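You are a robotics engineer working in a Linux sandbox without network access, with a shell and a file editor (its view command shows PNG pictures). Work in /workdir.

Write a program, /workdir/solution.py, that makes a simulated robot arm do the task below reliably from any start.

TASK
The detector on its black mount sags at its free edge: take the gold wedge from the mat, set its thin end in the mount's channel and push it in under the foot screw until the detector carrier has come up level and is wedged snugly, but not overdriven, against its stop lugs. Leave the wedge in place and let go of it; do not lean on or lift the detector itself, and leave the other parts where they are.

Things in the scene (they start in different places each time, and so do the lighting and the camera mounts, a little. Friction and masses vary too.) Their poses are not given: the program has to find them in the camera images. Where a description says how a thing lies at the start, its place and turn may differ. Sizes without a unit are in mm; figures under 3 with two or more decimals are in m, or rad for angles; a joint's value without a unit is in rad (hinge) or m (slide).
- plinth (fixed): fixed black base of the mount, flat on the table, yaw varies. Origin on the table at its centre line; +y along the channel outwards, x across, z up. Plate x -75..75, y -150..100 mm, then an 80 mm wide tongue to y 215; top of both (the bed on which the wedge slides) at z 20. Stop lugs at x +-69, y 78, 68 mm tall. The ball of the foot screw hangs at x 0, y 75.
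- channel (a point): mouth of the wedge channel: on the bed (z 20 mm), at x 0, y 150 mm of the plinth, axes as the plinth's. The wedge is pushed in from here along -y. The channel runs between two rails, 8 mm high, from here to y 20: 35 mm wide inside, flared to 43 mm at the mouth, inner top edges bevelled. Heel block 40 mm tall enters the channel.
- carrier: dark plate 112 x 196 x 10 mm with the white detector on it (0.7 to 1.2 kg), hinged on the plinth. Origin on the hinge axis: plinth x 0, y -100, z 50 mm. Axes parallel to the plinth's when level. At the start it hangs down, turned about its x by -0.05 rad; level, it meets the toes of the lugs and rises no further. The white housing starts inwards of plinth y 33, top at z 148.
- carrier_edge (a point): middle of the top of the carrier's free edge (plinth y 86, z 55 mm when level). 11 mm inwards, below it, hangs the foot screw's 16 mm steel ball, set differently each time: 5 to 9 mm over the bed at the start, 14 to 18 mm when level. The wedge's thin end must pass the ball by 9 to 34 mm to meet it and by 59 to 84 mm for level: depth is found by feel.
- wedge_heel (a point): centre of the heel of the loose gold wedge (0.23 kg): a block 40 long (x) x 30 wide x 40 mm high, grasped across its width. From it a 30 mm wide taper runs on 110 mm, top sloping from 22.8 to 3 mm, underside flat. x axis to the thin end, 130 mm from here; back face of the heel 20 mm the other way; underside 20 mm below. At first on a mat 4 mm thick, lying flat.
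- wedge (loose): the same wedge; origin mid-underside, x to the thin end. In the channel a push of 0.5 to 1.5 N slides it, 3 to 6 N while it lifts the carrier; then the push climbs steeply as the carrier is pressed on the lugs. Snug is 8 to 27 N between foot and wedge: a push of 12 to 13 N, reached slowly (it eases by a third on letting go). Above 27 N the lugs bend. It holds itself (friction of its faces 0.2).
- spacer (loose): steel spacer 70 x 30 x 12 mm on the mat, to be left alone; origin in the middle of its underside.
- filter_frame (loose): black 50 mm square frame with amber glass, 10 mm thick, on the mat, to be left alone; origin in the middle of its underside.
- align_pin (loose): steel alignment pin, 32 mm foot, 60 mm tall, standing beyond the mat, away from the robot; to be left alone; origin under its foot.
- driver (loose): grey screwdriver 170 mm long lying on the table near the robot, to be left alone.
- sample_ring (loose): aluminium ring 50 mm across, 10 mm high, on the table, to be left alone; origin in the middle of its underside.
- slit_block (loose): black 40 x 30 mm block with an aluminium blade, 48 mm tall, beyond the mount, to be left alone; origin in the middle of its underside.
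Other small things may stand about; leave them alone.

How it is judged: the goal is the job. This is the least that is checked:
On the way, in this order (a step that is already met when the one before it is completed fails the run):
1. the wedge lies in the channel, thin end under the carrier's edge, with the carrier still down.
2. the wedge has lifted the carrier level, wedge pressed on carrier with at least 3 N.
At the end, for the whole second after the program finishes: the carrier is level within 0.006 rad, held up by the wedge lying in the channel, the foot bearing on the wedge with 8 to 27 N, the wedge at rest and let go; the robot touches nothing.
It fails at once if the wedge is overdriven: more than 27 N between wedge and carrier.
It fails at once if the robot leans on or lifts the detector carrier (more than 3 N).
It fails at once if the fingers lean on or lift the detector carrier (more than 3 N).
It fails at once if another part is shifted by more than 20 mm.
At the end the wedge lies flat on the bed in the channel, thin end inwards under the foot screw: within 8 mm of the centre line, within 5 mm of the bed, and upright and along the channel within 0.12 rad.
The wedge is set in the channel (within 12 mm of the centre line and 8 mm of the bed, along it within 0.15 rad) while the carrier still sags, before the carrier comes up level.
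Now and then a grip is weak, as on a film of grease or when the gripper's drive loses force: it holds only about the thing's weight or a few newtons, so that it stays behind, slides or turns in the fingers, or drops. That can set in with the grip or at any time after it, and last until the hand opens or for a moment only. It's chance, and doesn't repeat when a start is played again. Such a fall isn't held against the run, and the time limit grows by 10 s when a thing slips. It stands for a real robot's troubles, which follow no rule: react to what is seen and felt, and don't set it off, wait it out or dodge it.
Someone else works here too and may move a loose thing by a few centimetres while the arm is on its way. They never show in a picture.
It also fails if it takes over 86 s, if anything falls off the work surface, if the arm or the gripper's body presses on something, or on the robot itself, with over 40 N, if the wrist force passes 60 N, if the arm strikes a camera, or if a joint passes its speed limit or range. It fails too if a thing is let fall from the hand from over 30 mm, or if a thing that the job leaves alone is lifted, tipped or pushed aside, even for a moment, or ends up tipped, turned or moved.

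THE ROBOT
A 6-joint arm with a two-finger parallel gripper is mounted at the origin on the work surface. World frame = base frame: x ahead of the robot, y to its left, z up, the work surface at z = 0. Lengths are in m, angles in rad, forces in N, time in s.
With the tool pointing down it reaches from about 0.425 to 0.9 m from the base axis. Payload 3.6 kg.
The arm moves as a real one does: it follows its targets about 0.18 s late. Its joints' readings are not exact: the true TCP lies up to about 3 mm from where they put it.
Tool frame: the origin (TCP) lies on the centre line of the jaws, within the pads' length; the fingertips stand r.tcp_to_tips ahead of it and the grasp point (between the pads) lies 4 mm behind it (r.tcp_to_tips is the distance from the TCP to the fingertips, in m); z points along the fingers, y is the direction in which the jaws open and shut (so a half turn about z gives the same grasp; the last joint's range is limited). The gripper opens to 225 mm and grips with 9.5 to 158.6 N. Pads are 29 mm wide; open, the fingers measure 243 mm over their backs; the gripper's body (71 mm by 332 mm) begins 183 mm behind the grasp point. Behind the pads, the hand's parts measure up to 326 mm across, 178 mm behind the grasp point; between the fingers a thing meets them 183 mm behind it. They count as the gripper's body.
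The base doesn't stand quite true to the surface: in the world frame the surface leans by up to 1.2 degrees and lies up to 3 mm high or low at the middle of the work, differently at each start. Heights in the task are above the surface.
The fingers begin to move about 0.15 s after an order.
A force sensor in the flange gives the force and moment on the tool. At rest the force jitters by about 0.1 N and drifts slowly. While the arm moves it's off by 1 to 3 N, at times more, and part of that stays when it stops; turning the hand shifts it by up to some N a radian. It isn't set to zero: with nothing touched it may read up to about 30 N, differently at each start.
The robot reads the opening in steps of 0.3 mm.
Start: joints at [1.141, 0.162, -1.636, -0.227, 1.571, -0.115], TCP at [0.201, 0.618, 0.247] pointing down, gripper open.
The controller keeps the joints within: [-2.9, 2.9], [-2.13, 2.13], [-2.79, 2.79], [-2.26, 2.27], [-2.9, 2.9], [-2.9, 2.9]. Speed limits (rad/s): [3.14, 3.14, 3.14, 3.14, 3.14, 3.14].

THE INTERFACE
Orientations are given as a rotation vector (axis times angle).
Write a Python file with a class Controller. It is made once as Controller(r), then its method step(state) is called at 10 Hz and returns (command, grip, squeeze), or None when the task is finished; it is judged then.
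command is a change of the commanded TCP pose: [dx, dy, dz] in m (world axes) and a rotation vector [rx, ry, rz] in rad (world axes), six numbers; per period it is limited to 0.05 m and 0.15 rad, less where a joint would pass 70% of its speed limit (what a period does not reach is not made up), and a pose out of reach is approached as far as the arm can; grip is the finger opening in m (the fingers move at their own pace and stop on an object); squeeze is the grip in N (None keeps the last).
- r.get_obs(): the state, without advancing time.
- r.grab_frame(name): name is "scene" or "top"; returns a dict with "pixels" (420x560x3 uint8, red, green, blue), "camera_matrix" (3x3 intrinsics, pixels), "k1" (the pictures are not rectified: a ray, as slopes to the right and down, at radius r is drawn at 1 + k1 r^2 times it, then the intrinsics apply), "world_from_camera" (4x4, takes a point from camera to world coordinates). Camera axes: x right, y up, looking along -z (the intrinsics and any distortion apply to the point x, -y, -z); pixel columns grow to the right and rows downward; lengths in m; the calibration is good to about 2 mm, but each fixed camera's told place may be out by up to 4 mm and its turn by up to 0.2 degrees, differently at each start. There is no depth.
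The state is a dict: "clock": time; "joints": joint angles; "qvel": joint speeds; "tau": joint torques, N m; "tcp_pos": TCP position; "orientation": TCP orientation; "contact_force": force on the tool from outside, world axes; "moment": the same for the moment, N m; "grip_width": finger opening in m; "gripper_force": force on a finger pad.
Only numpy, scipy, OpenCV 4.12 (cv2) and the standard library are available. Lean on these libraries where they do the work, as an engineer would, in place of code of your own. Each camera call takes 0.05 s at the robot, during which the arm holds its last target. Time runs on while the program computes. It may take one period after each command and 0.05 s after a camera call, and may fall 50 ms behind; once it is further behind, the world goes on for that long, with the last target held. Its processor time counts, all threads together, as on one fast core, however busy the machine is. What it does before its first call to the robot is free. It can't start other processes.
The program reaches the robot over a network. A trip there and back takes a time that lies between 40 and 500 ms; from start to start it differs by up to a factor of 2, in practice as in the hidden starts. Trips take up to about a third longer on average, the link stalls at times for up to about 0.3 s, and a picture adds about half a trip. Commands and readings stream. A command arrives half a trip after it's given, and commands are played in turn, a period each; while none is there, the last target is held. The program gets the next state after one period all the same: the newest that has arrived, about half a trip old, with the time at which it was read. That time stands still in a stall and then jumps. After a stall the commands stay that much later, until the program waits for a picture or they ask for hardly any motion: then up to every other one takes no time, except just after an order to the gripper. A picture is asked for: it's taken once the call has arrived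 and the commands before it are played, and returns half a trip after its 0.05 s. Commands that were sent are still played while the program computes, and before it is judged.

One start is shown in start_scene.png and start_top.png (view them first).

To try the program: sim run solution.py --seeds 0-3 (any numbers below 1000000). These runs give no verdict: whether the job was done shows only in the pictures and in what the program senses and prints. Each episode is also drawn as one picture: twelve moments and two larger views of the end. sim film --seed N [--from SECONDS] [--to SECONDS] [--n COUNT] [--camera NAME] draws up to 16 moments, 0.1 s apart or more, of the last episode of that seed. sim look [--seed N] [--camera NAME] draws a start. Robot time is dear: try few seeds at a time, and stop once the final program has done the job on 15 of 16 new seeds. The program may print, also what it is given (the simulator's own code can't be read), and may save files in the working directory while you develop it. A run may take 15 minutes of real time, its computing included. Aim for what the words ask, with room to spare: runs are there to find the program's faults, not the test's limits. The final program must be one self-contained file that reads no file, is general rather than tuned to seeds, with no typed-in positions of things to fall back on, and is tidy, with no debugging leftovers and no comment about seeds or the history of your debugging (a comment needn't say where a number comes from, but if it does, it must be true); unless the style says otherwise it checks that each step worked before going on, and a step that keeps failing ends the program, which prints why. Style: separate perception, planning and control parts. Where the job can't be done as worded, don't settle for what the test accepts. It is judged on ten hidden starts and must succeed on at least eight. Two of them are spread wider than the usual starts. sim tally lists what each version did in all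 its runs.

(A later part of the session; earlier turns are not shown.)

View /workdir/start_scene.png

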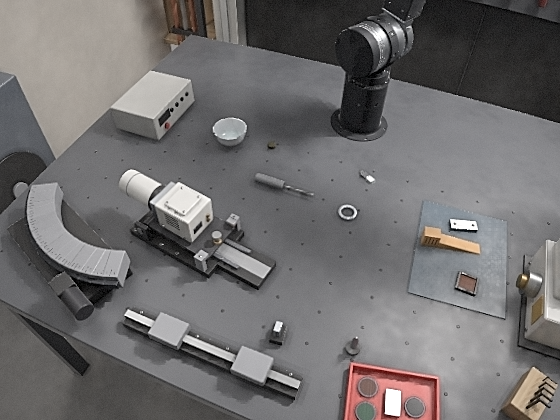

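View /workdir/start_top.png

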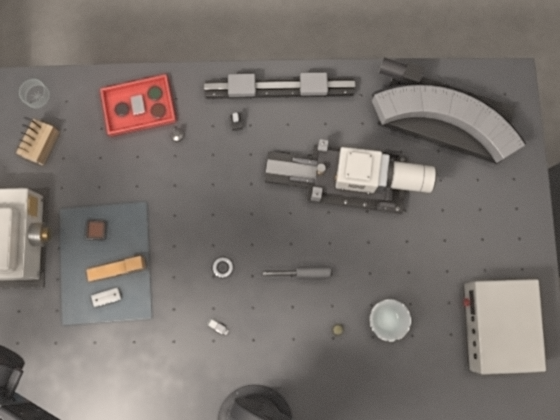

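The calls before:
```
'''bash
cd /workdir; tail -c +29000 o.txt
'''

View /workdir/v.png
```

```text
5 -0.14  0.02] 0.6 1.9
37.43 push1 [ -1.22 190.2   44.59] [0.21 5.09 0.45] [-5.84 12.38  1.69] [ 1.47 -0.15  0.06] 0.6 1.9
37.67 push1 [ -1.22 186.6   44.59] [0.22 5.75 0.45] [-5.78 12.34  1.48] [ 1.49 -0.15  0.04] 0.6 1.9
38.03 push1 [ -1.22 183.    44.59] [0.29 5.11 0.5 ] [-6.22 12.23  1.84] [ 1.48 -0.15  0.05] 0.6 1.9
38.32 push1 [ -1.22 179.4   44.59] [0.29 5.29 0.52] [-6.14 12.48  1.96] [ 1.57 -0.16  0.05] 0.6 2.0
38.62 push2 [ -1.22 176.8   44.59] [0.21 3.97 0.5 ] [-5.66 12.12  1.69] [ 1.48 -0.16  0.05] 0.6 1.9
38.92 push2 [ -1.22 176.2   44.59] [0.2  1.4  0.49] [-6.15 12.05  1.68] [ 1.41 -0.16  0.02] 0.6 1.8
39.23 push2 [ -1.22 175.6   44.59] [0.2  1.03 0.49] [-5.94 12.13  1.73] [ 1.38 -0.15  0.03] 0.6 1.7
39.53 push2 [ -1.22 175.    44.59] [0.18 1.04 0.47] [-6.08 12.    1.9 ] [ 1.39 -0.15  0.04] 0.6 1.8
39.83 push2 [ -1.22 174.4   44.59] [0.19 1.01 0.46] [-6.17 12.29  1.67] [ 1.4  -0.13  0.05] 0.6 1.7
40.12 push2 [ -1.22 173.8   44.59] [0.18 1.03 0.45] [-6.19 12.19  1.53] [ 1.42 -0.14  0.04] 0.6 1.8
40.43 push2 [ -1.22 173.2   44.59] [0.2  1.02 0.49] [-6.06 12.19  1.71] [ 1.43 -0.13  0.03] 0.6 1.8
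40.73 push2 [ -1.22 172.6   44.59] [0.21 1.05 0.48] [-6.11 11.86  1.63] [ 1.41 -0.16  0.03] 0.6 1.8
41.02 push2 [ -1.22 172.    44.59] [0.13 0.85 0.47] [-5.69 12.22  1.56] [ 1.41 -0.19  0.06] 0.6 1.8
41.28 push2 [ -1.22 171.4   44.59] [0.13 0.93 0.48] [-5.6  12.22  1.88] [ 1.42 -0.17  0.06] 0.6 1.8
41.62 push2 [ -1.22 170.8   44.59] [0.13 0.85 0.46] [-6.01 11.91  1.47] [ 1.38 -0.15  0.06] 0.6 1.7
41.93 push2 [ -1.22 170.2   44.59] [0.16 0.86 0.5 ] [-6.1  12.08  1.88] [ 1.35 -0.15  0.05] 0.6 1.7
42.24 push2 [ -1.22 169.6   44.59] [0.13 0.81 0.48] [-6.32 11.97  1.71] [ 1.39 -0.13  0.03] 0.6 1.8
42.53 push2 [ -1.22 169.    44.59] [0.14 0.83 0.49] [-5.92 12.12  1.53] [ 1.4  -0.16  0.04] 0.6 1.7
42.83 push2 [ -1.22 168.4   44.59] [0.14 0.86 0.48] [-6.24 12.16  1.44] [ 1.4  -0.16  0.04] 0.6 1.7
43.11 push2 [ -1.22 167.8   44.59] [0.18 0.9  0.52] [-6.45 12.2   1.34] [ 1.39 -0.16  0.02] 0.6 1.7
43.42 push2 [ -1.22 167.2   44.59] [0.15 0.89 0.49] [-6.18 11.92  1.5 ] [ 1.39 -0.15  0.04] 0.6 1.8
43.70 push2 [ -1.22 166.6   44.59] [0.17 0.93 0.5 ] [-6.15 11.77  1.45] [ 1.42 -0.13  0.06] 0.6 1.8
44.02 push2 [ -1.22 166.    44.59] [0.14 0.9  0.47] [-6.08 11.97  1.77] [ 1.39 -0.16  0.03] 0.6 1.7
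44.31 push2 [ -1.22 165.4   44.59] [0.18 0.96 0.49] [-5.95 12.    1.51] [ 1.42 -0.14  0.02] 0.6 1.8
44.62 push2 [ -1.22 164.8   44.59] [0.14 0.9  0.47] [-5.82 11.6   1.68] [ 1.39 -0.15  0.06] 0.6 1.7
44.93 push2 [ -1.22 164.2   44.59] [0.14 0.91 0.46] [-5.91 11.6   1.42] [ 1.38 -0.15  0.05] 0.6 1.8
45.23 push2 [ -1.22 163.6   44.59] [0.18 0.89 0.5 ] [-6.17 11.55  1.68] [ 1.4  -0.15  0.05] 0.6 1.7
45.52 push2 [ -1.22 163.    44.59] [0.17 0.91 0.5 ] [-6.05 11.85  1.46] [ 1.42 -0.13  0.06] 0.6 1.8
45.84 push2 [ -1.22 162.4   44.59] [0.18 0.96 0.48] [-6.3  11.11  1.46] [ 1.26 -0.11  0.05] 0.6 1.6
46.13 push2 [ -1.22 161.8   44.59] [0.18 1.12 0.44] [-6.28 12.04  1.19] [ 1.39 -0.11  0.03] 0.6 1.8
46.43 push2 [ -1.22 161.2   44.59] [0.2  1.1  0.46] [-6.47 11.74  0.98] [ 1.38 -0.12  0.06] 0.6 1.7
46.70 push2 [ -1.22 160.6   44.59] [0.26 1.24 0.5 ] [-6.29 11.37  0.93] [ 1.35 -0.15  0.03] 0.6 1.7
47.03 push2 [ -1.22 160.    44.59] [0.19 1.16 0.45] [-6.18 11.77  0.88] [ 1.32 -0.11  0.04] 0.6 1.6
47.33 push2 [ -1.22 159.4   44.59] [0.2  1.18 0.46] [-6.26 11.61  0.73] [ 1.3  -0.13  0.03] 0.6 1.6
47.63 push2 [ -1.22 158.8   44.59] [0.24 1.18 0.48] [-6.31 11.33  0.48] [ 1.29 -0.13  0.05] 0.6 1.6
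47.93 push2 [ -1.22 158.2   44.59] [0.23 1.18 0.47] [-5.95 11.26  0.48] [ 1.29 -0.12  0.04] 0.6 1.6
48.23 push2 [ -1.22 157.6   44.59] [0.24 1.14 0.49] [-5.78 11.55  0.63] [ 1.29 -0.13  0.03] 0.6 1.6
48.53 push2 [ -1.22 157.    44.59] [0.2  1.22 0.44] [-5.79 11.32  0.51] [ 1.28 -0.13  0.05] 0.6 1.6
48.84 push2 [ -1.22 156.4   44.59] [0.24 1.14 0.5 ] [-5.97 11.52  0.5 ] [ 1.3  -0.13  0.04] 0.6 1.6
49.12 push2 [ -1.22 155.8   44.59] [0.23 1.24 0.49] [-5.81 11.39  0.16] [ 1.29 -0.13  0.03] 0.6 1.6
49.31 push2 [ -1.22 155.2   44.59] [0.22 1.45 0.48] [-5.8  11.23  0.07] [ 1.27 -0.13  0.06] 0.6 1.6
49.73 push2 [ -1.22 154.6   44.59] [0.21 1.17 0.45] [-6.08 11.07  0.07] [ 1.29 -0.14  0.05] 0.6 1.6
50.02 push2 [ -1.22 154.    44.59] [0.23 1.17 0.46] [-6.1  11.28  0.11] [ 1.28 -0.13  0.05] 0.6 1.6
50.33 push2 [ -1.22 153.4   44.59] [0.17 0.89 0.49] [-6.17 11.43 -0.07] [ 1.31 -0.15  0.06] 0.6 1.6
50.58 push2 [ -1.22 152.8   44.59] [0.16 1.04 0.46] [-6.19 12.03  0.48] [ 1.52 -0.15  0.05] 0.6 1.9
50.92 push2 [ -1.22 152.2   44.59] [0.18 1.07 0.48] [-5.98 14.28  1.19] [ 2.29 -0.13  0.04] 0.6 3.0
51.21 push2 [ -1.22 151.6   44.59] [0.22 1.33 0.49] [-6.18 15.7   1.27] [ 2.72 -0.11  0.04] 0.6 3.7
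51.53 push2 [ -1.22 151.    44.59] [0.21 1.47 0.48] [-6.24 18.08  2.37] [ 3.62 -0.03  0.05] 0.6 5.0
51.83 push2 [ -1.22 150.4   44.59] [0.24 1.68 0.45] [-6.32 19.69  2.83] [ 4.1  -0.04  0.03] 0.6 5.7
52.13 hold [ -1.22 150.    44.59] [0.33 1.92 0.46] [-7.92 23.03  4.77] [5.19 0.53 0.01] 0.6 7.4
52.42 hold [ -1.22 150.    44.59] [0.4  1.37 0.48] [-6.3  21.75  2.88] [ 4.76 -0.03  0.04] 0.6 6.7
52.62 hold [ -1.22 150.    44.59] [0.39 1.37 0.47] [-6.23 21.65  2.64] [ 4.74 -0.07  0.03] 0.6 6.7
53.03 hold [ -1.22 150.    44.59] [0.4  1.33 0.46] [-6.26 21.82  2.62] [ 4.75 -0.05  0.04] 0.6 6.7
53.31 hold [ -1.22 150.    44.59] [0.39 1.35 0.47] [-6.11 21.82  2.63] [ 4.76 -0.05  0.02] 0.6 6.7
53.63 back [ -1.22 150.2   44.59] [0.41 1.11 0.5 ] [-6.18 21.75  2.72] [ 4.74 -0.07  0.03] 0.6 6.7
53.93 back [ -1.22 150.8   44.59] [0.4  0.55 0.47] [-6.12 21.76  2.62] [ 4.74 -0.07  0.03] 0.6 6.7
54.23 back [ -1.22 151.4   44.59] [ 0.4  -0.06  0.47] [-6.32 21.61  2.8 ] [ 4.74 -0.07  0.04] 0.6 6.7
54.53 back [ -1.22 152.    44.59] [ 0.42 -0.68  0.49] [-6.18 21.6   2.49] [ 4.77 -0.07  0.04] 0.6 6.7
54.80 back [ -1.22 152.6   44.59] [ 0.39 -1.28  0.47] [-6.22 21.59  2.46] [ 4.74 -0.06  0.05] 0.6 6.7
55.11 back [ -1.22 153.2   44.59] [ 0.41 -1.87  0.48] [-6.12 21.7   2.6 ] [ 4.75 -0.06  0.02] 0.6 6.7
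55.42 back [ -1.22 153.8   44.59] [ 0.36 -2.47  0.44] [-6.15 21.79  2.69] [ 4.74 -0.07  0.01] 0.6 6.7
55.73 back [ -1.22 154.    44.59] [ 0.42 -2.69  0.5 ] [-6.26 21.64  2.61] [ 4.75 -0.07  0.03] 0.6 6.7
56.01 back [ -1.22 154.    44.59] [ 0.42 -2.66  0.5 ] [-6.2  21.63  2.51] [ 4.74 -0.07  0.05] 0.6 6.7
56.32 back [ -1.22 154.    44.59] [ 0.41 -2.67  0.49] [-6.07 21.88  2.61] [ 4.74 -0.07  0.04] 0.6 6.7
```

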